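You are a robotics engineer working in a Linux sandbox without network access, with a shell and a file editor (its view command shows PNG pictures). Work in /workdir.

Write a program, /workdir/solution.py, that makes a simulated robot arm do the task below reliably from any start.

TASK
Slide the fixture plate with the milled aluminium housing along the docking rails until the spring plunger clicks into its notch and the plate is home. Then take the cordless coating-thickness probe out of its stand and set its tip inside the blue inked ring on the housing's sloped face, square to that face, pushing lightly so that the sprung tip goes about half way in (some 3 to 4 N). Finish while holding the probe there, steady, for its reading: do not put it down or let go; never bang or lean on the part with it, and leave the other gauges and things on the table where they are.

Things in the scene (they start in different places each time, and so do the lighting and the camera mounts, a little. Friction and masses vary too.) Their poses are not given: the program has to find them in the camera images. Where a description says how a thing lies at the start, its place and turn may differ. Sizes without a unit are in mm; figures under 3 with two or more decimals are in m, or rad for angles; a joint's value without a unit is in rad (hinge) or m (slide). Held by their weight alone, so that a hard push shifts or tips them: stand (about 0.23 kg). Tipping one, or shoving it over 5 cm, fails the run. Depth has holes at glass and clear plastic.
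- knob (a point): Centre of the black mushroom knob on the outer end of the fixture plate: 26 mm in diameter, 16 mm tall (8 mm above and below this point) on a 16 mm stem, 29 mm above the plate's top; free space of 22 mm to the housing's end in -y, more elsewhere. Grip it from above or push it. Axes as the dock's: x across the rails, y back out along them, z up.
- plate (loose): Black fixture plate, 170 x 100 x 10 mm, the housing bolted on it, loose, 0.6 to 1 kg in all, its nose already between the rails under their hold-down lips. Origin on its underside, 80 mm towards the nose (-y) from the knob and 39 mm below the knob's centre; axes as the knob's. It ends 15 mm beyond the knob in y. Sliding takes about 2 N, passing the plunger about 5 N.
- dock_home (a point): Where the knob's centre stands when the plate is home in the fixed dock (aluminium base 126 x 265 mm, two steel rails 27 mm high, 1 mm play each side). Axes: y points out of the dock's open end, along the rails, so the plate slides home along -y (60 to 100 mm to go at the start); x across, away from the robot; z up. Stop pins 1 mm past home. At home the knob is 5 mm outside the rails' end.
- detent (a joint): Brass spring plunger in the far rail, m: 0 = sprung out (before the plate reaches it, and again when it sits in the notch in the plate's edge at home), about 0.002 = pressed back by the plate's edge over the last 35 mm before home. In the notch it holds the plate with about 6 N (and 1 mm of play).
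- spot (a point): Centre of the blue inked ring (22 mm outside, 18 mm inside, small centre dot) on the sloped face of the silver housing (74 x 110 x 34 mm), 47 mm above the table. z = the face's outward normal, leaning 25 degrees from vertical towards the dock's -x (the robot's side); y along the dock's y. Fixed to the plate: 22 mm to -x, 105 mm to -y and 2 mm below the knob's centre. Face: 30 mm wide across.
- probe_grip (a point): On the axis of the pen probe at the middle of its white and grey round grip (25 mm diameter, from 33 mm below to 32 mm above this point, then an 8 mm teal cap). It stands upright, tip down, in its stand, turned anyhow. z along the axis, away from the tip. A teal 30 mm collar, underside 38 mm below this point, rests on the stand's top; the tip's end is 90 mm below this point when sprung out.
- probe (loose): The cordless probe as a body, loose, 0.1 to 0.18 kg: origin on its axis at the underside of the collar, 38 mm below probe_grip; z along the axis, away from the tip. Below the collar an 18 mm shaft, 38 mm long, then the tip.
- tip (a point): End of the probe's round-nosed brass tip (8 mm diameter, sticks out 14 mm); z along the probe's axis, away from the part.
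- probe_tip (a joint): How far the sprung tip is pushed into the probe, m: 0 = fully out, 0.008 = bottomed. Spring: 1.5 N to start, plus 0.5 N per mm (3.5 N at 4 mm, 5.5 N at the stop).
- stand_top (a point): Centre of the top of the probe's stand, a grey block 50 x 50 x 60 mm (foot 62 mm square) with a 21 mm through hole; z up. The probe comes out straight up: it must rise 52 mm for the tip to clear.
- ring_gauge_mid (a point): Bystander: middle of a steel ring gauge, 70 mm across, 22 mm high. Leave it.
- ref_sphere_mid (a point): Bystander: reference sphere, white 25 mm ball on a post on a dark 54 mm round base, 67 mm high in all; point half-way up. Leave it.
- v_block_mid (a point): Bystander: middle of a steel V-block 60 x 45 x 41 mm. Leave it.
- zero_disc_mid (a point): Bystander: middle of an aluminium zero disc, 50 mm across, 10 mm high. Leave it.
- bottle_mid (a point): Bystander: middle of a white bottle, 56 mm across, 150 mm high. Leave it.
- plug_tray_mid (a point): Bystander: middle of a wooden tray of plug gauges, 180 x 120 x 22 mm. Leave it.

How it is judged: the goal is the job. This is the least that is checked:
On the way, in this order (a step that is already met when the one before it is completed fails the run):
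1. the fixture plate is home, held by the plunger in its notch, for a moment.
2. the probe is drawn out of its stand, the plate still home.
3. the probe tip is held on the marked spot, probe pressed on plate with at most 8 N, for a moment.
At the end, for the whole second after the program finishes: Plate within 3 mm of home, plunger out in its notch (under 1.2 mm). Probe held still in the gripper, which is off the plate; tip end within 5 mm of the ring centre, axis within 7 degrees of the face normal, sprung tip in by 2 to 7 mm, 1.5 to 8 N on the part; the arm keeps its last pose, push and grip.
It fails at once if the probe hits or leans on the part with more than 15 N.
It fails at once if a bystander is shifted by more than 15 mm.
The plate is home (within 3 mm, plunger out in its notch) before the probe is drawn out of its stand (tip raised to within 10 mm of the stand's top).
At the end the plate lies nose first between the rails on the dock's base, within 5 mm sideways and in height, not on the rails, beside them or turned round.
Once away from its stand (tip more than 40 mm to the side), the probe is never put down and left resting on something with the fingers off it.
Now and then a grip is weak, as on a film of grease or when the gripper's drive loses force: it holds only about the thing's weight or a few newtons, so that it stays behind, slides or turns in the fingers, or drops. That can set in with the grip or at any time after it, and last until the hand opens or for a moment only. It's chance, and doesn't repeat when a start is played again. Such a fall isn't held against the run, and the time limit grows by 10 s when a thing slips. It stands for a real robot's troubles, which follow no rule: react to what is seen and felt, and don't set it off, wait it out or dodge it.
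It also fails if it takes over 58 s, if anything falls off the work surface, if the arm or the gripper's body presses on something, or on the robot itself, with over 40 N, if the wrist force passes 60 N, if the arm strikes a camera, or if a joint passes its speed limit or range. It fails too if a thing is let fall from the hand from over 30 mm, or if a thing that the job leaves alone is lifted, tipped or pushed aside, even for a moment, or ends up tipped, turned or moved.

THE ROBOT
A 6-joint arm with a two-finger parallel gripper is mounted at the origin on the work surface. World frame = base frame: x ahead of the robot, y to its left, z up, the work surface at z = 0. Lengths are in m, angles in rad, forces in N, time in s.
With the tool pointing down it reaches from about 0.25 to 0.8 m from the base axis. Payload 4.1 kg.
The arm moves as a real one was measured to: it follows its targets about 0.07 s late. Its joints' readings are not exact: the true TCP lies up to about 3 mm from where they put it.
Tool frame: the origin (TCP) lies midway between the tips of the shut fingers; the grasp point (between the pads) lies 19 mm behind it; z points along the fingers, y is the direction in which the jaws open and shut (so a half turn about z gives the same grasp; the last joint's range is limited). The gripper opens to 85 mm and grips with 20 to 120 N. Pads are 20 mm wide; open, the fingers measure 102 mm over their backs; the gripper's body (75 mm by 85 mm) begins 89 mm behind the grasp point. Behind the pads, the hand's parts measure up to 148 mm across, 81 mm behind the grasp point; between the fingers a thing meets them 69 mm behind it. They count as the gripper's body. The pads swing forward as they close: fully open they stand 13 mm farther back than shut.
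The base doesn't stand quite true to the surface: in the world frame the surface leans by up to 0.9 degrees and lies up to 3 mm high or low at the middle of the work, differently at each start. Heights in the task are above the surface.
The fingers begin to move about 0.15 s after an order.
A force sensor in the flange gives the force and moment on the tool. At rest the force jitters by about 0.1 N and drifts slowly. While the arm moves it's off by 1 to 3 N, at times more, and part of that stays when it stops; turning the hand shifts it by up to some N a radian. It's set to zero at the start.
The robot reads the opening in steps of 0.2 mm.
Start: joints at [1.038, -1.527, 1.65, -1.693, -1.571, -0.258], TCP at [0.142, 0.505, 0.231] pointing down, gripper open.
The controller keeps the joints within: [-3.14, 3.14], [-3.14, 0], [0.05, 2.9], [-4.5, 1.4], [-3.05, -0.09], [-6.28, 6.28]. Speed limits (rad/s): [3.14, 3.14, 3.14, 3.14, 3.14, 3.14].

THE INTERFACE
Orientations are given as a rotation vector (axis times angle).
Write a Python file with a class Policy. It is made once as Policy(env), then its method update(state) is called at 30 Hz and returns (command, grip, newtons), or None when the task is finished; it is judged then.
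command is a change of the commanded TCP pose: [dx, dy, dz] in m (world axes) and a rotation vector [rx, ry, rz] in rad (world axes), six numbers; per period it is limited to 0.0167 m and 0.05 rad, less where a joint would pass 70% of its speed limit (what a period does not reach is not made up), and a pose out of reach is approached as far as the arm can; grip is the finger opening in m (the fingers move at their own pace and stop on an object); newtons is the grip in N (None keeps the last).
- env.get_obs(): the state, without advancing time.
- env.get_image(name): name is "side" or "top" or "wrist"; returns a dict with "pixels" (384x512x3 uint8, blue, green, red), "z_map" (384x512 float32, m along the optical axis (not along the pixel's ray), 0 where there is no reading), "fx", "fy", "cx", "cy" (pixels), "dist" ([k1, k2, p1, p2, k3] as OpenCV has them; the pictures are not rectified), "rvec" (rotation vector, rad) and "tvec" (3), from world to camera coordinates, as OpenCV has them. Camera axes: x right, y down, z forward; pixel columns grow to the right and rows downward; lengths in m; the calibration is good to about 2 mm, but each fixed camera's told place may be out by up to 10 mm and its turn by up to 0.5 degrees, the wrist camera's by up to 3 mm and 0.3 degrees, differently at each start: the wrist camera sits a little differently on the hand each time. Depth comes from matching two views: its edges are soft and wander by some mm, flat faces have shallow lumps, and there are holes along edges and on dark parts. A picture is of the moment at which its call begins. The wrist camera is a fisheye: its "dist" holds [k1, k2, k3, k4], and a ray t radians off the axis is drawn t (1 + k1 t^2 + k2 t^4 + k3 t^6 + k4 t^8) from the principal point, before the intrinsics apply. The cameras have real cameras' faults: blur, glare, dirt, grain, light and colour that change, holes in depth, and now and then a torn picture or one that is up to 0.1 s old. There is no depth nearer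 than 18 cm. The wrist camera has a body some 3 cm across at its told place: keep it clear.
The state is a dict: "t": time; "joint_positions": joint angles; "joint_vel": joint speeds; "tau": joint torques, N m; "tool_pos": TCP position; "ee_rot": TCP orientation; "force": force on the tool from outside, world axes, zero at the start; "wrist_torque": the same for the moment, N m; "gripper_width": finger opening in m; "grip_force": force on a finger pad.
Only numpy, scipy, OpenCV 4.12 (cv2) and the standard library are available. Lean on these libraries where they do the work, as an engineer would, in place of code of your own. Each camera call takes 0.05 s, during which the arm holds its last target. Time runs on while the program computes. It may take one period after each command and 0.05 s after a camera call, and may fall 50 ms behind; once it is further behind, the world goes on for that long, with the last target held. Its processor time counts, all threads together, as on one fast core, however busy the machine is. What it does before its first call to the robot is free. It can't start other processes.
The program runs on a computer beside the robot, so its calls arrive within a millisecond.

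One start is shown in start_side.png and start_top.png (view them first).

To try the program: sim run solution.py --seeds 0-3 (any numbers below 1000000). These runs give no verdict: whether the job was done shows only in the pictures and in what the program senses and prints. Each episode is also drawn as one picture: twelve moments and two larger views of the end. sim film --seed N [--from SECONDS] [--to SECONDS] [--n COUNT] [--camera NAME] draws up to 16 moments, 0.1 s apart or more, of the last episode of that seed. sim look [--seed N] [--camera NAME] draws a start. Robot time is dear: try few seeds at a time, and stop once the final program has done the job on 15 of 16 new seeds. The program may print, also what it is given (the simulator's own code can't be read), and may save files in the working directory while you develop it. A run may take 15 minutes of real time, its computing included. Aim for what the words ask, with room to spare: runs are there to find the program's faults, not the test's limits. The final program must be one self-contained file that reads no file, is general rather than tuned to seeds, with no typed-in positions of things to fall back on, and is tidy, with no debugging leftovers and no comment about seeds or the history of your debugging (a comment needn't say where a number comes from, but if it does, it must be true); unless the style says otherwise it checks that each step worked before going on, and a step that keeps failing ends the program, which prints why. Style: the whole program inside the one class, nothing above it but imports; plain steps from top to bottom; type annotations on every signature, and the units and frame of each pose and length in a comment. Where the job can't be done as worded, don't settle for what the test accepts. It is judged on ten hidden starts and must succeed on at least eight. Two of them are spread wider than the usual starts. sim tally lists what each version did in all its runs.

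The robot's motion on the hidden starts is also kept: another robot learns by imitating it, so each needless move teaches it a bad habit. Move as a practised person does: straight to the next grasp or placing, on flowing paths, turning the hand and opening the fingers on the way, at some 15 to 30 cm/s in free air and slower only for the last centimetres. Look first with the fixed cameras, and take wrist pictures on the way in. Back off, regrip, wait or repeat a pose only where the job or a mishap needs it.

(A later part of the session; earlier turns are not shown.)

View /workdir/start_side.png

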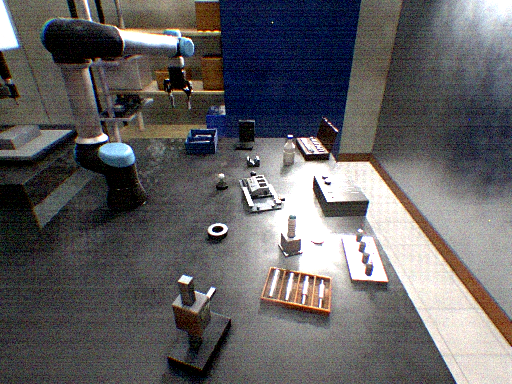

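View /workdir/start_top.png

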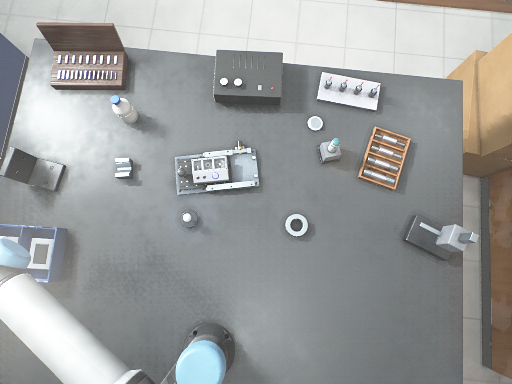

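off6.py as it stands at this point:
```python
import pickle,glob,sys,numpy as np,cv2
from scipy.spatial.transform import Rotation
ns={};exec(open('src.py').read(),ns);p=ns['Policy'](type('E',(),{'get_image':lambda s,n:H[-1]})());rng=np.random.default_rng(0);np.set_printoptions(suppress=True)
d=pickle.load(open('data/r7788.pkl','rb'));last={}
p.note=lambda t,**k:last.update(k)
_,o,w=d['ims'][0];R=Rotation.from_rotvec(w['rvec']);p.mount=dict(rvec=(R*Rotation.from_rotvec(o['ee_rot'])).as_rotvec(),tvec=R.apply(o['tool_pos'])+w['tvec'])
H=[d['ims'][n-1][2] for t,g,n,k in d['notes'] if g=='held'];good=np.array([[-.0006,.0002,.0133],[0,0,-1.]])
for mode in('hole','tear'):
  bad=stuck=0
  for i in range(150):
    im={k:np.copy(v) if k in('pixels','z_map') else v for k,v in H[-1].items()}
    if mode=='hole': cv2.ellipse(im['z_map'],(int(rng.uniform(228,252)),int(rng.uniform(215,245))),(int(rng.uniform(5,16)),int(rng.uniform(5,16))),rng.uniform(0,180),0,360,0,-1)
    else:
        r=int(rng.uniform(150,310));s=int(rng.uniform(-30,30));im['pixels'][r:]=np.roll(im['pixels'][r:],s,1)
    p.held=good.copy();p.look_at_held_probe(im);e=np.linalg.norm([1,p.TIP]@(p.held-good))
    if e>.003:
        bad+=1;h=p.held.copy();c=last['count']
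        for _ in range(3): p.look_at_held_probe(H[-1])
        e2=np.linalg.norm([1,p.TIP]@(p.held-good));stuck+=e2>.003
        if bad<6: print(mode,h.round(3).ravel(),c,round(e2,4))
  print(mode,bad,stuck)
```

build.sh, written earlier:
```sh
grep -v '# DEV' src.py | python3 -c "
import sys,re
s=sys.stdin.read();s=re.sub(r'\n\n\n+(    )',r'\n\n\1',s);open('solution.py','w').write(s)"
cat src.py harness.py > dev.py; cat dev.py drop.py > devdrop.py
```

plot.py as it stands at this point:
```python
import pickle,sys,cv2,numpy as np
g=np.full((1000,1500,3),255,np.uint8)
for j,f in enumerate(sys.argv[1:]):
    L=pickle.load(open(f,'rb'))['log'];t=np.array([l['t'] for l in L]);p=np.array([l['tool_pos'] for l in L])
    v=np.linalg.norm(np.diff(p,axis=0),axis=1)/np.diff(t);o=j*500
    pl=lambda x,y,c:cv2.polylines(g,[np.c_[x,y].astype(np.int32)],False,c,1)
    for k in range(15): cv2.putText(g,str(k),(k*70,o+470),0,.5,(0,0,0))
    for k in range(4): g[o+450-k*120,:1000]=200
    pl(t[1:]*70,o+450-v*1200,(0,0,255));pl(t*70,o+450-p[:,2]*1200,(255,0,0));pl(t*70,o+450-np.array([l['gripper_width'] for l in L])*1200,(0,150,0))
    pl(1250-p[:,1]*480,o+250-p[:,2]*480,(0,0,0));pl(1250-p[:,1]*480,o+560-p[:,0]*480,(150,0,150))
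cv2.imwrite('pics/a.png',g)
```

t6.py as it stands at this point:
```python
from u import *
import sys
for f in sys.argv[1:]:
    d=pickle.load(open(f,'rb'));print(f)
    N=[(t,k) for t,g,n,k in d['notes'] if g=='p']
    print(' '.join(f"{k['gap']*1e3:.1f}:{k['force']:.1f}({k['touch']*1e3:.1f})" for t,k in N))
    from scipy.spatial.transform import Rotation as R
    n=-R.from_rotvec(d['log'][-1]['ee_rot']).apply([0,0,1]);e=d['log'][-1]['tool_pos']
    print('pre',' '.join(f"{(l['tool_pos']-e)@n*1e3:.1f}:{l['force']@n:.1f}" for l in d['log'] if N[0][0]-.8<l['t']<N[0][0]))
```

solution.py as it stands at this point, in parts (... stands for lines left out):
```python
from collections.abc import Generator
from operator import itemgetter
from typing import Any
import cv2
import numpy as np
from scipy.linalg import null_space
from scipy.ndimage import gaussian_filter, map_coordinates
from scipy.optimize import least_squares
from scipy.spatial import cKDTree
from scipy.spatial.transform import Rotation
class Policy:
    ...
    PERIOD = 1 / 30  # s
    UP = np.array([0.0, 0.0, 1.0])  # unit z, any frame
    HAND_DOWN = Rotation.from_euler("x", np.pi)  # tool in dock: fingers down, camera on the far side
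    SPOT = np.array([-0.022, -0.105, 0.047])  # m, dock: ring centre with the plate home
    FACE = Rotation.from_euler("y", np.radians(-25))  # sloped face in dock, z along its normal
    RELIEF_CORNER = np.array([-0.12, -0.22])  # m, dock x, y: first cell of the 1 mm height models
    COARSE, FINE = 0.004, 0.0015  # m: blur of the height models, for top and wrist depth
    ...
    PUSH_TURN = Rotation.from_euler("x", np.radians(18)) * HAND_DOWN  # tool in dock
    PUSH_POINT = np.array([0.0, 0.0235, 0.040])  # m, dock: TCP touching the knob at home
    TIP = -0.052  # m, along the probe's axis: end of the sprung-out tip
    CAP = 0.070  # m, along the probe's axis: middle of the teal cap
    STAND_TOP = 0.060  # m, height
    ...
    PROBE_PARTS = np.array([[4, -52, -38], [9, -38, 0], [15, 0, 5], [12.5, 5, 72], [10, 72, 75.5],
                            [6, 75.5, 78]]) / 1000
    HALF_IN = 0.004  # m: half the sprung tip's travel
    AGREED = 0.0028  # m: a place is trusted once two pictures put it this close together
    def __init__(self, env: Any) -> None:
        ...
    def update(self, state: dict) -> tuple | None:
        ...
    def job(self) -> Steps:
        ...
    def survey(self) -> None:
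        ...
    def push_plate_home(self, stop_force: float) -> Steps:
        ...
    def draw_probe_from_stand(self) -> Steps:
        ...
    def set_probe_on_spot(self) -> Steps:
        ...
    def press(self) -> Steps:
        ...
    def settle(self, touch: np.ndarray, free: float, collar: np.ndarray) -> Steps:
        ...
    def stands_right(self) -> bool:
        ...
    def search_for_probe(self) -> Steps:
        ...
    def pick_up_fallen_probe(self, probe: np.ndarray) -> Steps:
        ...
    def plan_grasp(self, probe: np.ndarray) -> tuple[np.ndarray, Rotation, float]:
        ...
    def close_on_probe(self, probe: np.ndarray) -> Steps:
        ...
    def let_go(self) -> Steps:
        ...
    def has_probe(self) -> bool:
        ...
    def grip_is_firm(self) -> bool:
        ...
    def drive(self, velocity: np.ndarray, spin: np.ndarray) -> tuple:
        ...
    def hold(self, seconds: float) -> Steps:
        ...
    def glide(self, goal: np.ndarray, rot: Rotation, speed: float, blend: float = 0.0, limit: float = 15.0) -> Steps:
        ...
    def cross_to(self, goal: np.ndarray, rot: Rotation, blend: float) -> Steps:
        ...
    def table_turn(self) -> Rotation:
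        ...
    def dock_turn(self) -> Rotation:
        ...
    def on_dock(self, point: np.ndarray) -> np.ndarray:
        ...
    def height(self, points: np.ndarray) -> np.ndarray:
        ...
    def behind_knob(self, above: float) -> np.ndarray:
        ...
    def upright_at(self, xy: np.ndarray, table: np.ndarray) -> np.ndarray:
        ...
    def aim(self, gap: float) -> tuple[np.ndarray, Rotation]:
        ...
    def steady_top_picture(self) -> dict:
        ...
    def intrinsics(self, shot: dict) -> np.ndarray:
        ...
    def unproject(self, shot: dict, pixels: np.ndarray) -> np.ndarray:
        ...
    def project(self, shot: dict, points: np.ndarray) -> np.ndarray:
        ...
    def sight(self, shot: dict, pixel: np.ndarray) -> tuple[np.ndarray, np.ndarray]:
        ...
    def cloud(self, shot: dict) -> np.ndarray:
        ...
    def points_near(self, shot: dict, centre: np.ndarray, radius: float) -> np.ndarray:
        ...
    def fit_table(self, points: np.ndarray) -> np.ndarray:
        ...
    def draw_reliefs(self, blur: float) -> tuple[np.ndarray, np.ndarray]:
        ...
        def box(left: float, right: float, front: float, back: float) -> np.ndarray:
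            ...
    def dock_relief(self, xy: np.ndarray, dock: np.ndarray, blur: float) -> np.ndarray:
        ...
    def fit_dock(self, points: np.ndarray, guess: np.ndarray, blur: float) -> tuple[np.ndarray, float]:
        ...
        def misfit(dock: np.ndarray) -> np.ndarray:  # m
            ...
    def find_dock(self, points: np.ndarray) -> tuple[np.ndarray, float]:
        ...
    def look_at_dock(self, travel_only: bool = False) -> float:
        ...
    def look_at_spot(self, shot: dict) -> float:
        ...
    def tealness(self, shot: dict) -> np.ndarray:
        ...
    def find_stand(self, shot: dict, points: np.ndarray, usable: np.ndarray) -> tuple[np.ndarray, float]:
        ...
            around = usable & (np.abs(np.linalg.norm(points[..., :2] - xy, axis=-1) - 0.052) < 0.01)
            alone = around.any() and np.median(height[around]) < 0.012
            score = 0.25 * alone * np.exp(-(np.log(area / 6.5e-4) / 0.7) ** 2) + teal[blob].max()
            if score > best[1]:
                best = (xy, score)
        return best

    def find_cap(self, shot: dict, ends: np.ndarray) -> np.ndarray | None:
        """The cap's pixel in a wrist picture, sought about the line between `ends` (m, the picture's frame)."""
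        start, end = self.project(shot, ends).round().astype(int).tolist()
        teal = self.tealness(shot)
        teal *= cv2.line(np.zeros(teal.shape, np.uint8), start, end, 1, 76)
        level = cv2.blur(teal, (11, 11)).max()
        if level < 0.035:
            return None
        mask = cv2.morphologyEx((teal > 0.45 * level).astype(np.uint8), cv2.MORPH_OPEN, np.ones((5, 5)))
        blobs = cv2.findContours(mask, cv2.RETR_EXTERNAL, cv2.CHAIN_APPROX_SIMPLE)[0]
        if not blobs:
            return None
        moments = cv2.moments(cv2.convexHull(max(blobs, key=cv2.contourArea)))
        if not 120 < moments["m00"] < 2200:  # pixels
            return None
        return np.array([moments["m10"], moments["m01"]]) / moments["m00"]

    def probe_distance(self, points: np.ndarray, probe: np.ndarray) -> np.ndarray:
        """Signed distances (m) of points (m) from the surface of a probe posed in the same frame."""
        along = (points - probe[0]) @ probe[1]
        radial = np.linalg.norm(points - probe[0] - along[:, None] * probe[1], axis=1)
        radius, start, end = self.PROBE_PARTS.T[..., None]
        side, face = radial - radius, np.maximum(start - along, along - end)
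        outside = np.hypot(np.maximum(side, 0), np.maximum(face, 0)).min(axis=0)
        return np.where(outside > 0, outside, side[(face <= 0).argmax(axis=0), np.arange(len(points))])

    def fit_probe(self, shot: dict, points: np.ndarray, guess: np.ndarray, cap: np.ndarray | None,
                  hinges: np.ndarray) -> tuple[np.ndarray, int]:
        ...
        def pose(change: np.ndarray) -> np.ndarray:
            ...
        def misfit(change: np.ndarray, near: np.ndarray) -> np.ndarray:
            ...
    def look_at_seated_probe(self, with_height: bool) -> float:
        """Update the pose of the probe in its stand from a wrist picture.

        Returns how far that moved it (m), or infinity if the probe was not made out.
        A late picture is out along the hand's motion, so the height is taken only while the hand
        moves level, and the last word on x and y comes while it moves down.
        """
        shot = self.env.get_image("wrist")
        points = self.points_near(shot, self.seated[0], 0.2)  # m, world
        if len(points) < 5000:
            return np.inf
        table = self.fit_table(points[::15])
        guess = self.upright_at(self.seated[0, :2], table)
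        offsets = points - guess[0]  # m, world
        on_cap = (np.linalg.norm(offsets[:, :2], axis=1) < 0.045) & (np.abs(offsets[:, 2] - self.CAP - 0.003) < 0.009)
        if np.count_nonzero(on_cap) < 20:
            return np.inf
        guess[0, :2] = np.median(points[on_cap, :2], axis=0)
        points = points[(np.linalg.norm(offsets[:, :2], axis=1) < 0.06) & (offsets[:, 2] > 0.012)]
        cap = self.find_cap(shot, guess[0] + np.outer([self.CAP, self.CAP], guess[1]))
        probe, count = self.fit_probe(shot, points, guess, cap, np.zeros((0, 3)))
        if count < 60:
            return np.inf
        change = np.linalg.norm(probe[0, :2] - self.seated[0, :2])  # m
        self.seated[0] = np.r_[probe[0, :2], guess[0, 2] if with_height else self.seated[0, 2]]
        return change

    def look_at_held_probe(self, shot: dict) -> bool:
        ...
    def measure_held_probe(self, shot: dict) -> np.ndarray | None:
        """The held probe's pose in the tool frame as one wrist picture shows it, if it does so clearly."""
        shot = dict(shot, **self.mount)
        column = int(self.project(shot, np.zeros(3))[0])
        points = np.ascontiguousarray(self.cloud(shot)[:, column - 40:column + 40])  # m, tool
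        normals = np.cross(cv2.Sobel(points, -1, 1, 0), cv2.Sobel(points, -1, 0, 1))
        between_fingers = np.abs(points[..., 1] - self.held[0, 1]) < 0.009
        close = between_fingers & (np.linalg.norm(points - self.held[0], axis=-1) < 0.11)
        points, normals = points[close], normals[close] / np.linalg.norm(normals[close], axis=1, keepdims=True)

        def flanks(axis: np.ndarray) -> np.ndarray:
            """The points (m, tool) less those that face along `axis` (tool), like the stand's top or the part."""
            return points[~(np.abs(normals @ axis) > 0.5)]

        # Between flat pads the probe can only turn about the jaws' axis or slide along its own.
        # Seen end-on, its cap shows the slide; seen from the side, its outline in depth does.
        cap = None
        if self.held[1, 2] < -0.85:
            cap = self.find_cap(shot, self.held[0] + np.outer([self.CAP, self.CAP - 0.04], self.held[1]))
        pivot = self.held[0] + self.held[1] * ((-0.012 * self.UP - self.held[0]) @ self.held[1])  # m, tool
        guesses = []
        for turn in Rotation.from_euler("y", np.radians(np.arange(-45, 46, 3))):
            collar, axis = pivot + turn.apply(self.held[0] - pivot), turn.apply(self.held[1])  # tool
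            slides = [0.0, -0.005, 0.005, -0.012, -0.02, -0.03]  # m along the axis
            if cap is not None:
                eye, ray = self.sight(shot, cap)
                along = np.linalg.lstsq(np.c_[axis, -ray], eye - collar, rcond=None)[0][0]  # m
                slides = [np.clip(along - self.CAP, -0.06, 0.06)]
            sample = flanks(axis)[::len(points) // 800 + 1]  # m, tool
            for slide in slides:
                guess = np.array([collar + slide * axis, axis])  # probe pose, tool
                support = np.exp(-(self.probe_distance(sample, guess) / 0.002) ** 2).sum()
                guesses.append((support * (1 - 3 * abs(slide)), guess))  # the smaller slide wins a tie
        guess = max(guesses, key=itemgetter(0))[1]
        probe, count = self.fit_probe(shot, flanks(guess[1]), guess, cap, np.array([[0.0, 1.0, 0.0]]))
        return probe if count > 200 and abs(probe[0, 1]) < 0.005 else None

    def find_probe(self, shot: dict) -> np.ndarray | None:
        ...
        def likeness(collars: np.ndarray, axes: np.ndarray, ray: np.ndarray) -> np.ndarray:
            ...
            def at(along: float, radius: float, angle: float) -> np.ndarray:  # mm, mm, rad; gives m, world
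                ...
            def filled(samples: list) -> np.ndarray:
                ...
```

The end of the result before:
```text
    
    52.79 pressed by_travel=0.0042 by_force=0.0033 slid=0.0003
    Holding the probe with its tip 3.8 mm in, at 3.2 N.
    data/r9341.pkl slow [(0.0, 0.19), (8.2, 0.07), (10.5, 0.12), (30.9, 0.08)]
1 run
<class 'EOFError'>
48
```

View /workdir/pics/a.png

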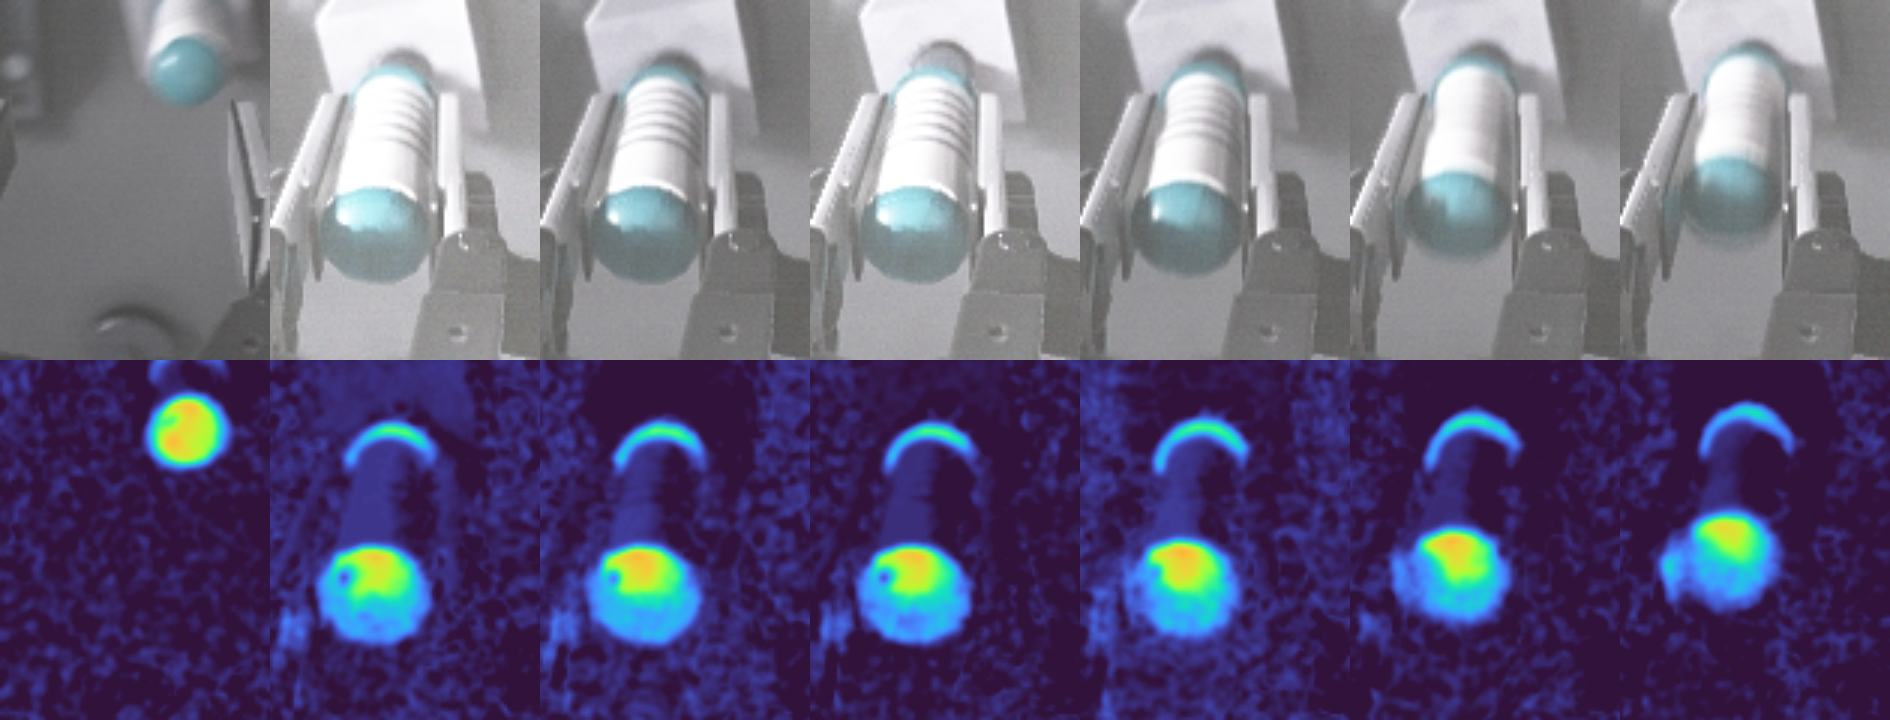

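```bash
cd /workdir; cp src.py src_prev.py; python3 - <<'E'
s=open('src.py').read()
def between(a,b,new):
    global s
    i=s.index(a);j=s.index(b,i) if b else len(s);s=s[:i]+new+s[j:]
def rep(a,b):
    global s
    assert s.count(a)==1,(a,s.count(a)); s=s.replace(a,b)
between("    def find_cap","    def probe_distance",'''    def find_cap(self, shot: dict) -> np.ndarray | None:
        """The pixel of the held probe's cap, in a wrist picture given in the tool frame."""
        path = self.held[0] + np.outer(self.CAP + np.arange(0.015, -0.05, -0.002), self.held[1])  # m, tool
        track = self.project(shot, path)  # pixels: where the cap would be after a slide
        start, end = track[[0, -1]].round().astype(int).tolist()
        teal = self.tealness(shot)
        strip = cv2.line(np.zeros(teal.shape, np.uint8), start, end, 1, 40)
        _, level, _, rough = cv2.minMaxLoc(cv2.blur(teal, (15, 15)), strip)
        if level < 0.035:
            return None

        # Shade and glare make the colour uneven, so it is levelled off and the cap's outline is matched.
        nearest = np.argmin(np.linalg.norm(track - rough, axis=1))
        for _ in range(2):
            radius = np.linalg.norm(self.project(shot, path[nearest] + [0, 0.0108, 0]) - track[nearest])  # pixels
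            down, across = np.mgrid[-27:28, -27:28] / radius
            rim = radius * (1 - np.hypot(across, down / 0.89))  # pixels inside the foreshortened outline
            outline = (rim * np.exp(-(rim / 3) ** 2)).astype(np.float32)
            patch = np.minimum(cv2.getRectSubPix(teal, (83, 83), rough), 0.45 * level)
            match = cv2.resize(cv2.matchTemplate(patch, outline, cv2.TM_CCOEFF_NORMED), None, fx=5, fy=5,
                               interpolation=cv2.INTER_CUBIC)
            _, score, _, peak = cv2.minMaxLoc(match)
            cap = rough + (np.array(peak) - 72) / 5  # pixels
            nearest = np.argmin(np.linalg.norm(track - cap, axis=1))
        self.note("c", score=score, radius=radius)  # DEV
        return cap if score > 0.25 else None

''')
rep('''        cap = None
        if self.held[1, 2] < -0.85:
            cap = self.find_cap(shot, self.held[0] + np.outer([self.CAP, self.CAP - 0.04], self.held[1]))
''','''        cap = self.find_cap(shot) if self.held[1, 2] < -0.85 else None
''')
rep('''        cap = self.find_cap(shot, guess[0] + np.outer([self.CAP, self.CAP], guess[1]))
        probe, count = self.fit_probe(shot, points, guess, cap,''','''        probe, count = self.fit_probe(shot, points, guess, None,''')
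open('src.py','w').write(s)
E
cat > off7.py <<'E'
import pickle,glob,numpy as np,sys
from scipy.spatial.transform import Rotation
src=open('src.py').read()
if len(sys.argv)>1: src=src.replace('0.0108',sys.argv[1])
ns={};exec(src,ns);p=ns['Policy'](None);last={};p.note=lambda t,**k:last.update(k)
for f in sorted(glob.glob('data/r*'))+['old/r329.pkl','old/r213.pkl','old/glare.pkl']:
    d=pickle.load(open(f,'rb'))
    _,o,w=[x for x in d['ims'] if x[0]=='wrist'][0];R=Rotation.from_rotvec(w['rvec']);p.mount=dict(rvec=(R*Rotation.from_rotvec(o['ee_rot'])).as_rotvec(),tvec=R.apply(o['tool_pos'])+w['tvec'])
    if f[:3]=='old': L=[(i,None) for i in {'r329':range(8,14),'r213':range(8,11),'glar':range(9,20)}[f[4:8]]]
    else: L=[(n-1,k) for t,g,n,k in d['notes'] if g=='held' and np.size(k['cap'])==2]
    out=[]
    for i,k in L:
        p.held=np.array([[0,0,.0123],[0,0,-1.]]);r=p.measure_held_probe(d['ims'][i][2])
        out.append(f"{last['collar'][2]*1e3:.1f}"+(f"/{k['collar'][2]*1e3:.1f}" if k else '')+f"({last['score']:.2f})")
    print(f[-9:],*out,round(float(last['radius']),1))
E
export OMP_NUM_THREADS=1; python3 off7.py; python3 off7.py 0.0118
```

```text
r0196.pkl 11.1/10.7(0.33) 11.5/13.3(0.34) 11.6/11.9(0.35) 11.9/11.9(0.38) 11.4/11.4(0.38) 11.8/11.6(0.38) 16.9
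r0498.pkl 13.6/13.3(0.32) 13.8/13.5(0.30) 12.4/13.0(0.31) 12.4/12.6(0.29) 9.4/9.4(0.36) 7.3/7.3(0.46) 18.6/4.5(0.50) 18.8/5.4(0.50) 18.2
r1633.pkl 13.8/12.3(0.27) 12.0/11.9(0.27) 12.7/12.9(0.27) 16.7
r1789.pkl 11.9/12.7(0.32) 12.4/12.6(0.31) 12.4/12.5(0.30) 11.9/12.3(0.29) 12.1/12.3(0.33) 16.9
r1981.pkl 12.6/12.7(0.31) 10.4/12.3(0.26) 12.3/12.0(0.24) 13.3/12.5(0.25) 21.3/12.7(0.24) 16.6
r4219.pkl 12.9/12.8(0.30) 13.5/14.5(0.31) 14.3/14.3(0.27) 16.6
r6025.pkl 12.4/12.5(0.30) 12.0/12.0(0.31) 12.8/13.0(0.31) 16.9
r7588.pkl 16.9/11.7(0.24) 12.2/11.9(0.25) 12.3/11.6(0.27) 11.2/11.1(0.27) 11.7/14.7(0.27) 11.9/12.1(0.28) 11.2/11.6(0.27) 12.3/12.1(0.27) 16.7
r7788.pkl 13.4/13.3(0.31) 13.7/13.1(0.23) 17.2/13.4(0.22) 19.5/13.4(0.24) 26.1/13.3(0.23) 16.4
/r329.pkl 24.5(0.33) 24.4(0.34) 12.5(0.35) 12.6(0.40) 12.3(0.36) 23.9(0.40) 17.3
/r213.pkl 25.2(0.34) 35.0(0.28) 63.5(0.28) 13.1
glare.pkl 13.6(0.34) 13.9(0.33) 13.7(0.33) 17.0(0.33) 22.1(0.32) 32.1(0.29) 49.1(0.28) 52.1(0.26) 14.5(0.30) 13.9(0.31) 40.6(0.31) 16.4
r0196.pkl 10.8/10.7(0.49) 11.1/13.3(0.49) 11.4/11.9(0.54) 11.6/11.9(0.56) 11.2/11.4(0.57) 11.8/11.6(0.57) 18.5
r0498.pkl 13.4/13.3(0.50) 13.5/13.5(0.49) 12.6/13.0(0.52) 12.4/12.6(0.53) 9.5/9.4(0.54) 7.1/7.3(0.54) 18.1/4.5(0.51) 19.8/5.4(0.51) 19.9
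r1633.pkl 12.3/12.3(0.46) 12.5/11.9(0.46) 13.3/12.9(0.46) 18.3
r1789.pkl 11.7/12.7(0.50) 12.1/12.6(0.49) 11.9/12.5(0.49) 11.9/12.3(0.48) 12.2/12.3(0.50) 18.5
r1981.pkl 12.6/12.7(0.48) 12.4/12.3(0.42) 12.6/12.0(0.46) 12.7/12.5(0.47) 13.1/12.7(0.47) 18.3
r4219.pkl 12.5/12.8(0.51) 13.1/14.5(0.52) 13.8/14.3(0.50) 18.3
r6025.pkl 12.5/12.5(0.48) 12.5/12.0(0.47) 13.1/13.0(0.50) 18.5
r7588.pkl 11.5/11.7(0.42) 12.1/11.9(0.43) 12.1/11.6(0.46) 12.1/11.1(0.47) 12.2/14.7(0.47) 11.9/12.1(0.47) 12.3/11.6(0.47) 12.5/12.1(0.47) 18.3
r7788.pkl 13.1/13.3(0.48) 12.5/13.1(0.43) 13.4/13.4(0.44) 13.0/13.4(0.46) 13.4/13.3(0.46) 18.3
/r329.pkl 24.1(0.53) 24.1(0.53) 12.4(0.54) 12.3(0.54) 11.9(0.53) 23.5(0.53) 18.9
/r213.pkl 24.9(0.53) 35.7(0.37) 69.3(0.31) 14.3
glare.pkl 12.2(0.50) 13.5(0.48) 13.3(0.50) 15.9(0.43) 20.8(0.40) 29.8(0.34) 48.5(0.29) 51.9(0.30) 12.8(0.48) 12.6(0.46) 40.6(0.46) 18.1
```

```bash
cd /workdir; python3 - <<'E'
s=open('src.py').read()
def between(a,b,new):
    global s
    i=s.index(a);j=s.index(b,i) if b else len(s);s=s[:i]+new+s[j:]
between("        guesses = []\n        for turn in","        self.note(\"held\"",'''        guesses = []  # for each turn, smallest first: the best slide's support and probe pose (tool)
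        for turn in Rotation.from_euler("y", np.radians(sorted(range(-45, 46, 3), key=abs))):
            collar, axis = pivot + turn.apply(self.held[0] - pivot), turn.apply(self.held[1])  # tool
            slides = [0.0, -0.005, 0.005, -0.012, -0.02, -0.03]  # m along the axis
            if cap is not None:
                eye, ray = self.sight(shot, cap)
                along = np.linalg.lstsq(np.c_[axis, -ray], eye - collar, rcond=None)[0][0]  # m
                slides = [np.clip(along - self.CAP, -0.06, 0.06)]
            sample = flanks(axis)[::len(points) // 800 + 1]  # m, tool
            options = []
            for slide in slides:
                guess = np.array([collar + slide * axis, axis])  # probe pose, tool
                support = np.exp(-(self.probe_distance(sample, guess) / 0.002) ** 2).sum()
                options.append((support * (1 - 3 * abs(slide)), guess))  # the smaller slide wins a tie
            guesses.append(max(options, key=itemgetter(0)))

        # The unturned pose is kept unless the best turned one explains clearly more.
        jaws = np.array([[0.0, 1.0, 0.0]])  # tool
        unturned, turned = guesses[0][1], max(guesses, key=itemgetter(0))[1]
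        probe, count = self.fit_probe(shot, flanks(unturned[1]), unturned, cap, jaws)
        if turned is not unturned:
            other, other_count = self.fit_probe(shot, flanks(turned[1]), turned, cap, jaws)
            if other_count > 1.1 * count:
                probe, count = other, other_count
''')
open('src.py','w').write(s)
E
export OMP_NUM_THREADS=1; python3 off7.py 0.0125;python3 off7.py 0.0132 | head -4
```

```text
r0196.pkl 10.8/10.7(0.49) 10.9/13.3(0.48) 11.4/11.9(0.53) 11.6/11.9(0.54) 10.8/11.4(0.53) 11.4/11.6(0.54) 19.6
r0498.pkl 13.4/13.3(0.53) 13.4/13.5(0.54) 12.3/13.0(0.54) 12.1/12.6(0.55) 9.4/9.4(0.51) 6.9/7.3(0.44) 3.7/4.5(0.38) 3.7/5.4(0.36) 21.3
r1633.pkl 12.3/12.3(0.53) 12.5/11.9(0.52) 13.1/12.9(0.53) 19.4
r1789.pkl 11.5/12.7(0.51) 11.9/12.6(0.50) 11.5/12.5(0.52) 11.3/12.3(0.51) 12.1/12.3(0.52) 19.6
r1981.pkl 12.5/12.7(0.54) 12.1/12.3(0.50) 12.3/12.0(0.52) 12.5/12.5(0.51) 13.1/12.7(0.52) 19.4
r4219.pkl 12.8/12.8(0.53) 13.1/14.5(0.54) 13.1/14.3(0.53) 19.4
r6025.pkl 12.3/12.5(0.52) 12.0/12.0(0.53) 12.9/13.0(0.54) 19.6
r7588.pkl 11.7/11.7(0.51) 12.1/11.9(0.51) 12.1/11.6(0.53) 11.6/11.1(0.52) 11.7/14.7(0.53) 11.9/12.1(0.53) 11.9/11.6(0.53) 12.2/12.1(0.53) 19.6
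r7788.pkl 12.9/13.3(0.51) 11.8/13.1(0.49) 13.4/13.4(0.49) 12.8/13.4(0.50) 13.3/13.3(0.50) 19.4
/r329.pkl 11.9(0.52) 13.0(0.51) 12.1(0.51) 12.3(0.47) 11.9(0.47) 12.6(0.46) 20.1
/r213.pkl 12.3(0.49) 28.6(0.39) 71.4(0.33) 15.1
glare.pkl 12.2(0.49) 13.3(0.47) 13.3(0.49) 15.8(0.42) 19.9(0.42) 27.8(0.36) 48.2(0.26) 52.0(0.27) 12.8(0.48) 12.6(0.47) 40.6(0.47) 19.4
r0196.pkl 10.0/10.7(0.41) 10.0/13.3(0.40) 10.6/11.9(0.39) 11.5/11.9(0.44) 10.7/11.4(0.43) 11.1/11.6(0.44) 20.5
r0498.pkl 12.9/13.3(0.44) 12.8/13.5(0.46) 11.8/13.0(0.45) 12.1/12.6(0.45) 7.7/9.4(0.38) 4.7/7.3(0.31) 2.7/4.5(0.32) 2.6/5.4(0.29) 22.5
r1633.pkl 12.0/12.3(0.49) 12.5/11.9(0.48) 12.6/12.9(0.47) 20.7
r1789.pkl 11.4/12.7(0.41) 11.1/12.6(0.42) 11.0/12.5(0.45) 10.2/12.3(0.43) 11.3/12.3(0.43) 21.0
```

```bash
cd /workdir; sed -i 's/0\.0108/0.0122/; s/score > 0.25 else/score > 0.2 else/' src.py; sh build.sh; awk 'length>120' solution.py; OMP_NUM_THREADS=1 python3 off6.py; sim run solution.py --seeds 314 | grep -v drawn; sim run devdrop.py --seeds 16 | grep -v -e dock= -e seated -e pushed -e held -e drawn; sim run solution.py --seeds 400-407 | grep -v drawn
```

```text
hole 0 0
tear 0 0
seed 314: ran (13.02 s, 0.12 s of it while the program computed)
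  peaks (forces smoothed over 0.04 s; joint_speed as a share of its limit): {'wrist_N': 15.21, 'joint_speed': 0.43}
  printed:
    The tip is 0.7 mm from the ring's centre, 0.4 degrees off square.
    Holding the probe with its tip 4.1 mm in, at 3.4 N.
1 run
seed 16: ran (19.79 s, 0.61 s of it while the program computed)
  peaks (forces smoothed over 0.04 s; joint_speed as a share of its limit): {'wrist_N': 15.86, 'joint_speed': 0.58}
  printed:
    7.88 lift slid=0.0005 seen=1.0 firm=1.0
    drop at 9.178163059944797
    9.26 ring score=0.7739 shift=[-0.003, -0.001, 0.0006]
    The probe is not in the hand: looking for it.
    10.78 found score=1.2028 probe=[0.3559, 0.0786, 0.0201, -0.9922, 0.1192, -0.0356]
    11.18 found score=1.2058 probe=[0.3562, 0.078, 0.0203, -0.9916, 0.1258, -0.0317]
    11.18 plan hits=30.0 grasp=[0.3256, 0.0819, 0.0139] opening=0.046 probe=[0.3562, 0.078, 0.0203, -0.9916, 0.1258, -0.0317]
    12.62 found score=1.2279 probe=[0.3548, 0.0797, 0.0201, -0.9928, 0.115, -0.0343]
    12.62 plan hits=30.0 grasp=[0.3241, 0.0833, 0.0139] opening=0.046 probe=[0.3548, 0.0797, 0.0201, -0.9928, 0.115, -0.0343]
    16.16 ring score=0.8627 shift=[-0.0015, 0.002, -0.0009]
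    16.54 ring score=0.53 shift=[0.001, -0.0, -0.0004]
    The tip is 0.2 mm from the ring's centre, 0.2 degrees off square.
    18.44 pressed by_travel=0.0042 by_force=0.0049 slid=-0.0
    Holding the probe with its tip 4.5 mm in, at 3.9 N.
    data/r5139.pkl slow [(0.0, 0.19), (10.8, 0.2), (11.2, 0.22), (12.6, 0.24)]
1 run
seed 400: ran (14.89 s, 0.16 s of it while the program computed)
  peaks (forces smoothed over 0.04 s; joint_speed as a share of its limit): {'wrist_N': 13.37, 'joint_speed': 0.21}
  printed:
    The tip is 0.3 mm from the ring's centre, 0.2 degrees off square.
    Holding the probe with its tip 3.6 mm in, at 2.9 N.
seed 401: ran (14.87 s, 0.14 s of it while the program computed)
  peaks (forces smoothed over 0.04 s; joint_speed as a share of its limit): {'wrist_N': 12.75, 'joint_speed': 0.3}
  printed:
    The tip is 0.1 mm from the ring's centre, 0.1 degrees off square.
    Holding the probe with its tip 4.1 mm in, at 3.4 N.
seed 402: ran (14.13 s, 0.17 s of it while the program computed)
  peaks (forces smoothed over 0.04 s; joint_speed as a share of its limit): {'wrist_N': 12.8, 'joint_speed': 0.2}
  printed:
    The tip is 0.5 mm from the ring's centre, 0.4 degrees off square.
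    Holding the probe with its tip 4.1 mm in, at 3.5 N.
seed 403: ran (12.95 s, 0.15 s of it while the program computed)
  peaks (forces smoothed over 0.04 s; joint_speed as a share of its limit): {'wrist_N': 12.05, 'joint_speed': 0.23}
  printed:
    The tip is 0.3 mm from the ring's centre, 0.2 degrees off square.
    Holding the probe with its tip 4.3 mm in, at 3.7 N.
seed 404: ran (12.34 s, 0.12 s of it while the program computed)
  peaks (forces smoothed over 0.04 s; joint_speed as a share of its limit): {'wrist_N': 14.62, 'joint_speed': 0.26}
  printed:
    The tip is 0.0 mm from the ring's centre, 0.0 degrees off square.
    Holding the probe with its tip 4.4 mm in, at 3.8 N.
seed 405: ran (13.5 s, 0.13 s of it while the program computed)
  peaks (forces smoothed over 0.04 s; joint_speed as a share of its limit): {'wrist_N': 14.69, 'joint_speed': 0.24}
  printed:
    The tip is 0.2 mm from the ring's centre, 0.0 degrees off square.
    Holding the probe with its tip 4.2 mm in, at 3.7 N.
seed 406: ran (13.0 s, 0.13 s of it while the program computed)
  peaks (forces smoothed over 0.04 s; joint_speed as a share of its limit): {'wrist_N': 13.6, 'joint_speed': 0.33}
  printed:
    The tip is 0.4 mm from the ring's centre, 0.2 degrees off square.
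    Holding the probe with its tip 3.9 mm in, at 3.2 N.
seed 407: ran (13.36 s, 0.16 s of it while the program computed)
  peaks (forces smoothed over 0.04 s; joint_speed as a share of its limit): {'wrist_N': 14.72, 'joint_speed': 0.22}
  printed:
    The tip is 0.2 mm from the ring's centre, 0.3 degrees off square.
    Holding the probe with its tip 3.9 mm in, at 3.2 N.
8 run
```

```bash
cd /workdir; sim run solution.py --seeds 408-415 | grep -v drawn; python3 - <<'E'
import cv2,glob,numpy as np
T=[]
for s in range(400,416):
    f=sorted(glob.glob(f'pics/film_*_{s}.png'))[-1];g=cv2.imread(f)
    a=cv2.resize(g[850:970,200:360],(320,240),interpolation=cv2.INTER_CUBIC)[:,20:300].copy();cv2.putText(a,str(s),(3,15),0,.6,(0,255,255))
    T.append(np.hstack([a,cv2.resize(g[760:1020,740:1060],(200,240),interpolation=cv2.INTER_AREA)]))
cv2.imwrite('pics/a.png',np.vstack([np.hstack(T[i:i+4]) for i in range(0,16,4)]))
E
sim tally | tail -30; grep -n -i -e DEV -e 'note(' -e lambda -e seed -e 'open(' solution.py; python3 - <<'E'
import ast
t=ast.parse(open('/workdir/solution.py').read());src=open('/workdir/solution.py').read()
print([type(n).__name__ for n in t.body])
for f in ast.walk(t):
    if isinstance(f,ast.FunctionDef):
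        if f.returns is None or any(a.annotation is None and a.arg!='self' for a in f.args.args): print('unannotated',f.name)
        if src.count(f.name)<2: print('unused',f.name)
E
```

View /workdir/pics/a.png

```text
seed 408: ran (14.31 s, 0.14 s of it while the program computed)
  peaks (forces smoothed over 0.04 s; joint_speed as a share of its limit): {'wrist_N': 11.53, 'joint_speed': 0.28}
  printed:
    The tip is 0.2 mm from the ring's centre, 0.1 degrees off square.
    Holding the probe with its tip 3.9 mm in, at 3.2 N.
seed 409: ran (13.65 s, 0.13 s of it while the program computed)
  peaks (forces smoothed over 0.04 s; joint_speed as a share of its limit): {'wrist_N': 12.52, 'joint_speed': 0.25}
  printed:
    The tip is 0.4 mm from the ring's centre, 0.4 degrees off square.
    Holding the probe with its tip 3.8 mm in, at 3.1 N.
seed 410: ran (16.79 s, 0.12 s of it while the program computed)
  peaks (forces smoothed over 0.04 s; joint_speed as a share of its limit): {'wrist_N': 13.51, 'joint_speed': 0.27}
  printed:
    The tip is 7.4 mm from the ring's centre, 2.0 degrees off square.
    The probe does not stand right: setting it on again.
    The tip is 0.3 mm from the ring's centre, 0.3 degrees off square.
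    Holding the probe with its tip 4.4 mm in, at 3.8 N.
seed 411: ran (13.22 s, 0.12 s of it while the program computed)
  peaks (forces smoothed over 0.04 s; joint_speed as a share of its limit): {'wrist_N': 12.82, 'joint_speed': 0.23}
  printed:
    The tip is 0.3 mm from the ring's centre, 0.2 degrees off square.
    Holding the probe with its tip 3.6 mm in, at 2.9 N.
seed 412: ran (15.69 s, 0.12 s of it while the program computed)
  peaks (forces smoothed over 0.04 s; joint_speed as a share of its limit): {'wrist_N': 14.12, 'joint_speed': 0.32}
  printed:
    The tip is 7.2 mm from the ring's centre, 2.9 degrees off square.
    The probe does not stand right: setting it on again.
    The tip is 0.5 mm from the ring's centre, 0.4 degrees off square.
    Holding the probe with its tip 4.0 mm in, at 3.3 N.
seed 413: ran (14.89 s, 0.12 s of it while the program computed)
  peaks (forces smoothed over 0.04 s; joint_speed as a share of its limit): {'wrist_N': 15.76, 'joint_speed': 0.32}
  printed:
    The tip is 0.3 mm from the ring's centre, 0.1 degrees off square.
    Holding the probe with its tip 3.8 mm in, at 3.2 N.
seed 414: ran (14.24 s, 0.14 s of it while the program computed)
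  peaks (forces smoothed over 0.04 s; joint_speed as a share of its limit): {'wrist_N': 12.21, 'joint_speed': 0.2}
  printed:
    The tip is 0.3 mm from the ring's centre, 0.2 degrees off square.
    Holding the probe with its tip 3.7 mm in, at 3.0 N.
seed 415: ran (13.67 s, 0.13 s of it while the program computed)
  peaks (forces smoothed over 0.04 s; joint_speed as a share of its limit): {'wrist_N': 12.57, 'joint_speed': 0.39}
  printed:
    The tip is 0.6 mm from the ring's centre, 0.5 degrees off square.
    Holding the probe with its tip 4.7 mm in, at 4.2 N.
8 run
versions 1-10: 30 runs
version 11, devl2.py: 1 runs, on seeds 15; peak wrist force 14 N, highest fall 0 mm, largest shift of a thing to be left alone 0 mm
version 12, devl2.py: 1 runs, on seeds 15; peak wrist force 13 N, highest fall 0 mm, largest shift of a thing to be left alone 0 mm
version 13, devl2.py: 1 runs, on seeds 14; peak wrist force 13 N, highest fall 0 mm, largest shift of a thing to be left alone 0 mm
version 14, devl2.py: 1 runs, on seeds 14; peak wrist force 13 N, highest fall 0 mm, largest shift of a thing to be left alone 0 mm
version 15, solution.py: 8 runs, on seeds 100-107; peak wrist force 16 N, highest fall 0 mm, largest shift of a thing to be left alone 0 mm
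version 16, dev.py: 2 runs, on seeds 105,107; peak wrist force 15 N, highest fall 0 mm, largest shift of a thing to be left alone 0 mm
version 17, solution.py: 8 runs, on seeds 200-207; peak wrist force 44 N, highest fall 0 mm, largest shift of a thing to be left alone 0 mm
version 18, dev.py: 1 runs, on seeds 203; peak wrist force 15 N, highest fall 0 mm, largest shift of a thing to be left alone 0 mm
version 19, solution.py: 16 runs, on seeds 300-315; peak wrist force 15 N, highest fall 3 mm, largest shift of a thing to be left alone 0 mm
version 20, dev.py: 1 runs, on seeds 314; peak wrist force 13 N, highest fall 3 mm, largest shift of a thing to be left alone 0 mm
version 21, solution.py as it stands: 17 runs, on seeds 314,400-415; peak wrist force 16 N, highest fall 0 mm, largest shift of a thing to be left alone 0 mm
version 22, devdrop.py: 1 runs, on seeds 16; peak wrist force 16 N, highest fall 45 mm, largest shift of a thing to be left alone 0 mm
['ImportFrom', 'ImportFrom', 'ImportFrom', 'Import', 'Import', 'ImportFrom', 'ImportFrom', 'ImportFrom', 'ImportFrom', 'ImportFrom', 'ClassDef']
unused __init__
unused update
```

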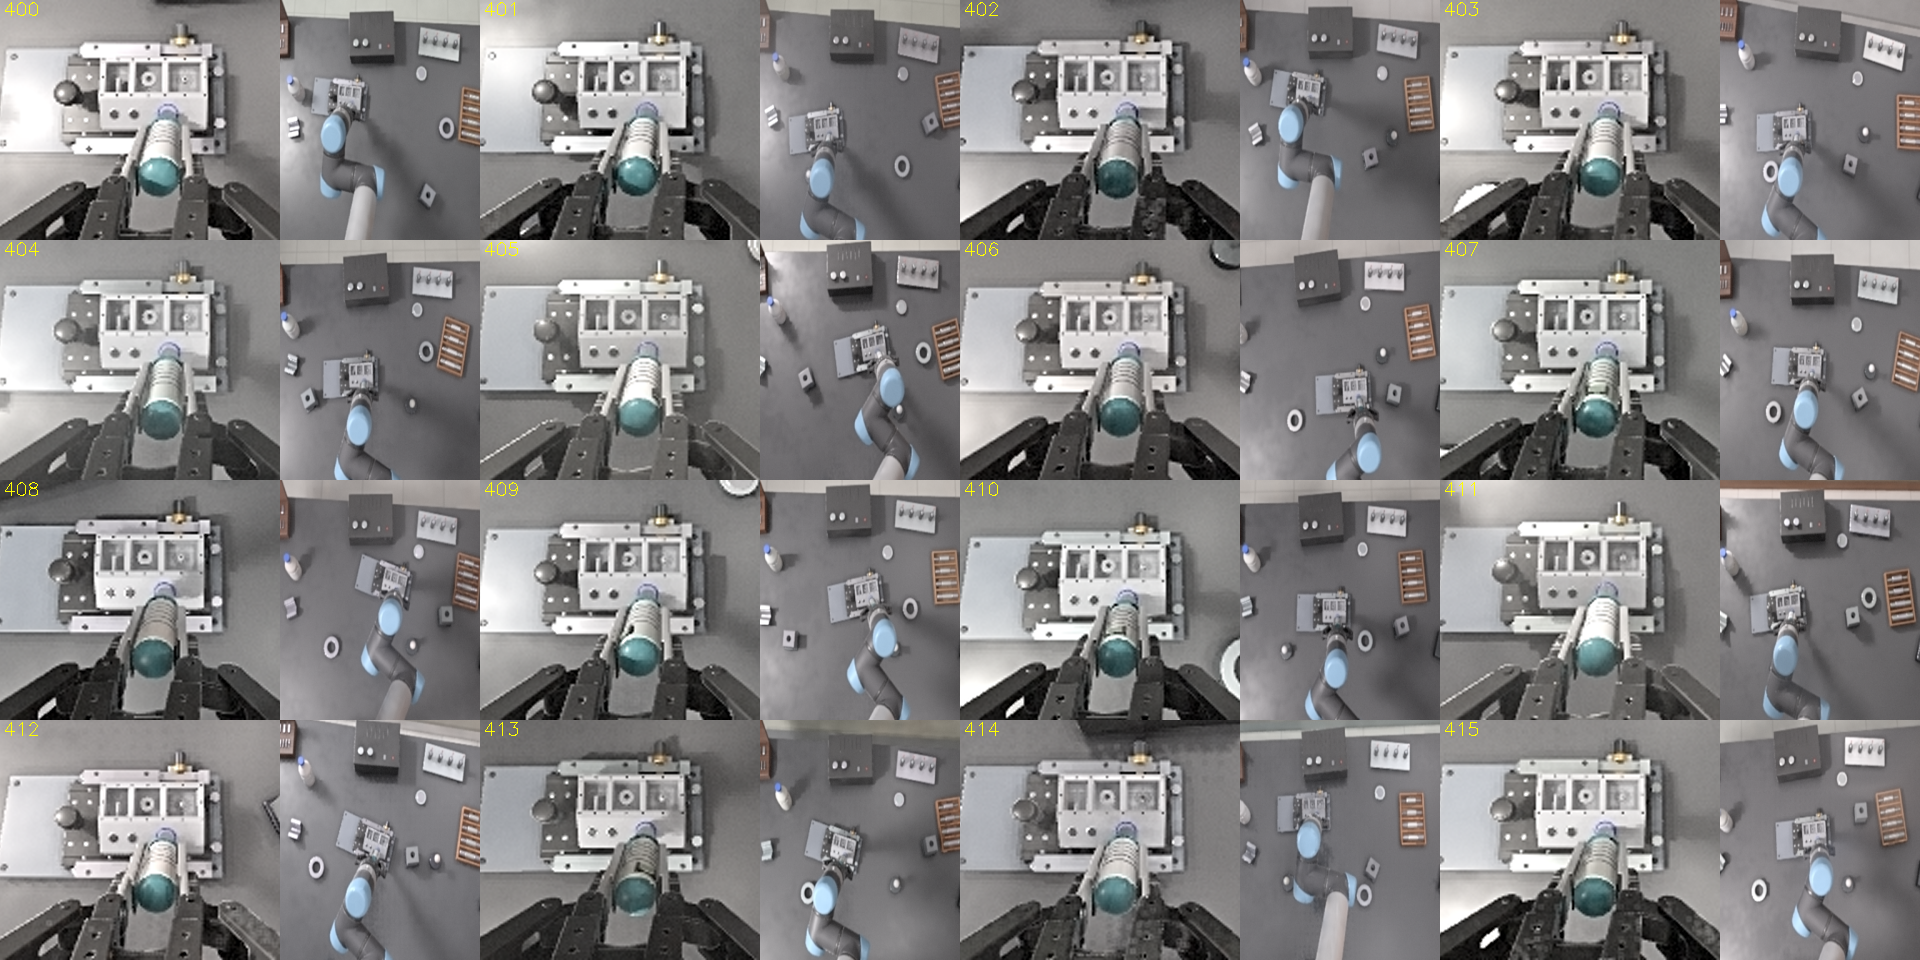

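```bash
cd /workdir; sim run dev.py --seeds 410 | grep -v -e dock= -e seated -e drawn;  sim run dev.py --seeds 412 | grep -v -e dock= -e seated -e drawn
```

```text
seed 410: ran (14.53 s, 0.12 s of it while the program computed)
  peaks (forces smoothed over 0.04 s; joint_speed as a share of its limit): {'wrist_N': 12.37, 'joint_speed': 0.27}
  printed:
    4.82 pushed left=-0.0041 force=11.314
    8.77 held collar=[-0.001, -0.0003, 0.013] tip=[-0.0016, -0.0003, 0.065] tilt=-0.7195 count=402.0 cap=[235.8, 277.4]
    8.77 lift slid=0.0006 seen=1.0 firm=1.0
    9.88 held collar=[-0.001, 0.0, 0.0132] tip=[-0.0017, 0.0, 0.0652] tilt=-0.7977 count=406.0 cap=[236.0, 277.0]
    10.37 held collar=[-0.0009, -0.0003, 0.0131] tip=[-0.0017, -0.0003, 0.0651] tilt=-0.8901 count=416.0 cap=[235.6, 276.8]
    10.45 ring score=0.8494 shift=[-0.0025, -0.003, 0.0002]
    10.75 held collar=[-0.001, -0.0001, 0.013] tip=[-0.0018, -0.0001, 0.065] tilt=-0.8327 count=420.0 cap=[235.6, 277.2]
    10.83 ring score=0.8152 shift=[-0.0, -0.0, -0.0]
    12.70 held collar=[-0.0009, -0.0, 0.0132] tip=[-0.0015, -0.0, 0.0652] tilt=-0.6686 count=423.0 cap=[235.8, 277.2]
    The tip is 0.3 mm from the ring's centre, 0.2 degrees off square.
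    12.70 pressed by_travel=0.0042 by_force=0.0071 slid=-0.0002
    13.18 held collar=[-0.0011, -0.0004, 0.0128] tip=[-0.0021, -0.0004, 0.0648] tilt=-1.1319 count=412.0 cap=[235.6, 277.2]
    The tip is 0.5 mm from the ring's centre, 0.3 degrees off square.
    13.18 pressed by_travel=0.0028 by_force=0.0031 slid=0.0002
    Holding the probe with its tip 3.0 mm in, at 3.1 N.
    data/r1070.pkl slow [(0.0, 0.2)]
1 run
seed 412: ran (15.24 s, 0.12 s of it while the program computed)
  peaks (forces smoothed over 0.04 s; joint_speed as a share of its limit): {'wrist_N': 12.42, 'joint_speed': 0.32}
  printed:
    4.89 pushed left=-0.0051 force=11.8516
    8.31 held collar=[-0.0003, -0.0015, 0.0128] tip=[-0.0005, -0.0015, 0.0648] tilt=-0.1403 count=412.0 cap=[234.0, 277.6]
    8.31 lift slid=0.0005 seen=1.0 firm=0.0
    The probe slips in the fingers: gripping again.
    10.43 held collar=[-0.0006, -0.0014, 0.0128] tip=[-0.0008, -0.0014, 0.0648] tilt=-0.1846 count=381.0 cap=[233.8, 277.8]
    10.43 lift slid=0.0005 seen=1.0 firm=1.0
    11.04 held collar=[-0.0006, -0.0013, 0.013] tip=[-0.0008, -0.0013, 0.065] tilt=-0.2558 count=414.0 cap=[234.2, 277.6]
    11.56 held collar=[-0.0007, -0.0013, 0.0125] tip=[-0.0013, -0.0013, 0.0645] tilt=-0.6841 count=402.0 cap=[234.4, 277.6]
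    11.64 ring score=0.8204 shift=[-0.002, -0.0015, 0.0023]
    11.91 held collar=[-0.0009, -0.0014, 0.0129] tip=[-0.0014, -0.0014, 0.0649] tilt=-0.5442 count=408.0 cap=[234.4, 277.6]
    11.99 ring score=0.8458 shift=[0.0, 0.0, 0.0001]
    13.89 held collar=[-0.0005, -0.0013, 0.0133] tip=[-0.0006, -0.0013, 0.0653] tilt=-0.1128 count=425.0 cap=[234.4, 277.6]
    The tip is 0.8 mm from the ring's centre, 0.4 degrees off square.
    13.89 pressed by_travel=0.0042 by_force=0.0043 slid=-0.0004
    Holding the probe with its tip 4.2 mm in, at 3.6 N.
    data/r8320.pkl slow [(0.0, 0.21)]
1 run
```

```bash
cd /workdir; cat > off8.py <<'E'
import pickle,glob,numpy as np,sys,cv2
from scipy.spatial.transform import Rotation
ns={};exec(open('src.py').read(),ns);p=ns['Policy'](None);last={};p.note=lambda t,**k:last.update(k);rng=np.random.default_rng(0)
for f in sorted(glob.glob('data/r*')):
    d=pickle.load(open(f,'rb'))
    _,o,w=[x for x in d['ims'] if x[0]=='wrist'][0];R=Rotation.from_rotvec(w['rvec']);p.mount=dict(rvec=(R*Rotation.from_rotvec(o['ee_rot'])).as_rotvec(),tvec=R.apply(o['tool_pos'])+w['tvec'])
    H=[(n-1,k) for t,g,n,k in d['notes'] if g=='held']
    if np.size(H[-1][1]['cap'])!=2 or '0498' in f: continue
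    out=[]
    for i,k in H[-3:]:
        E=[];S=[]
        for j in range(40):
            im=dict(d['ims'][i][2]);im['z_map']=im['z_map']*(rng.random(im['z_map'].shape)>.01*(j%3))
            a=rng.normal()*.012;ax=np.array([np.sin(a),0,-np.cos(a)])+(k['collar']-k['tip'])/.052-[0,0,-1];ax/=np.linalg.norm(ax)
            p.held=np.array([k['collar']+rng.normal(size=3)*[.0004,.0002,.0006],ax]);r=p.measure_held_probe(im);S.append(last['score'])
            if r is not None: E.append(np.linalg.norm((last['tip']-k['tip'])[:2])*1e3)
        out.append((round(float(np.median(E)),1),round(float(max(E)),1),len(E),round(min(S),2)))
    # force excursions on the last free approach
    t0=[t for t,g,n,k in d['notes'] if g=='ring'][-1];t1=[t for t,g,n,k in d['notes'] if g=='p' and t>t0][0]-.3
    n=-Rotation.from_rotvec(d['log'][-1]['ee_rot']).apply([0,0,1]);F=np.array([l['force']@n for l in d['log'] if t0<=l['t']<t1])
    print(f,out,'dF',(F-F[0]).max().round(1))
E
OMP_NUM_THREADS=1 python3 off8.py; python3 - <<'E'
import pickle,numpy as np
d=pickle.load(open('data/r1070.pkl','rb'))
print(' '.join(f"{k['gap']*1e3:.1f}:{k['force']:.1f}" for t,g,n,k in d['notes'] if g=='p'))
print([ (round(l['t'],1),round(l['grip_force'])) for l in d['log'][-90::6]])
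E
```

```text
data/r0196.pkl [(0.1, 0.5, 40, 0.52), (0.1, 0.4, 40, 0.51), (0.2, 0.5, 40, 0.52)] dF 0.3
data/r1070.pkl [(0.0, 0.1, 40, 0.53), (0.1, 0.6, 40, 0.53), (0.1, 0.4, 40, 0.53)] dF 1.0
data/r1981.pkl [(0.2, 0.5, 40, 0.49), (0.2, 0.3, 40, 0.5), (0.2, 0.5, 40, 0.49)] dF 0.0
data/r7588.pkl [(0.2, 0.3, 40, 0.52), (0.1, 1.1, 40, 0.5), (0.1, 1.0, 40, 0.49)] dF 1.4
data/r7788.pkl [(0.1, 0.3, 40, 0.46), (0.2, 0.2, 40, 0.48), (0.2, 0.4, 40, 0.47)] dF 0.9
data/r8320.pkl [(0.1, 0.5, 40, 0.51), (0.0, 0.4, 40, 0.5), (0.1, 0.7, 40, 0.52)] dF 0.0
5.1:-1.4 4.7:-1.8 4.4:-1.2 4.1:-1.3 3.7:-1.4 3.4:-0.9 3.1:-0.6 2.7:-0.7 2.4:-1.1 2.1:-1.3 1.7:-0.7 1.4:-0.9 1.1:-1.6 0.7:-1.6 0.4:-1.7 0.1:-1.5 -0.3:-0.7 -0.6:0.7 -0.9:1.1 -1.2:1.1 -1.5:1.4 -1.9:0.7 -2.2:1.4 -2.5:1.8 -2.8:1.6 -3.2:1.8 -3.5:2.6 -3.8:2.4
[(10.1, 39), (10.3, 39), (10.5, 39), (10.7, 39), (11.0, 39), (11.2, 39), (11.4, 39), (11.6, 39), (11.8, 39), (12.0, 39), (12.2, 39), (12.4, 40), (12.6, 40), (12.8, 40), (13.0, 40)]
```

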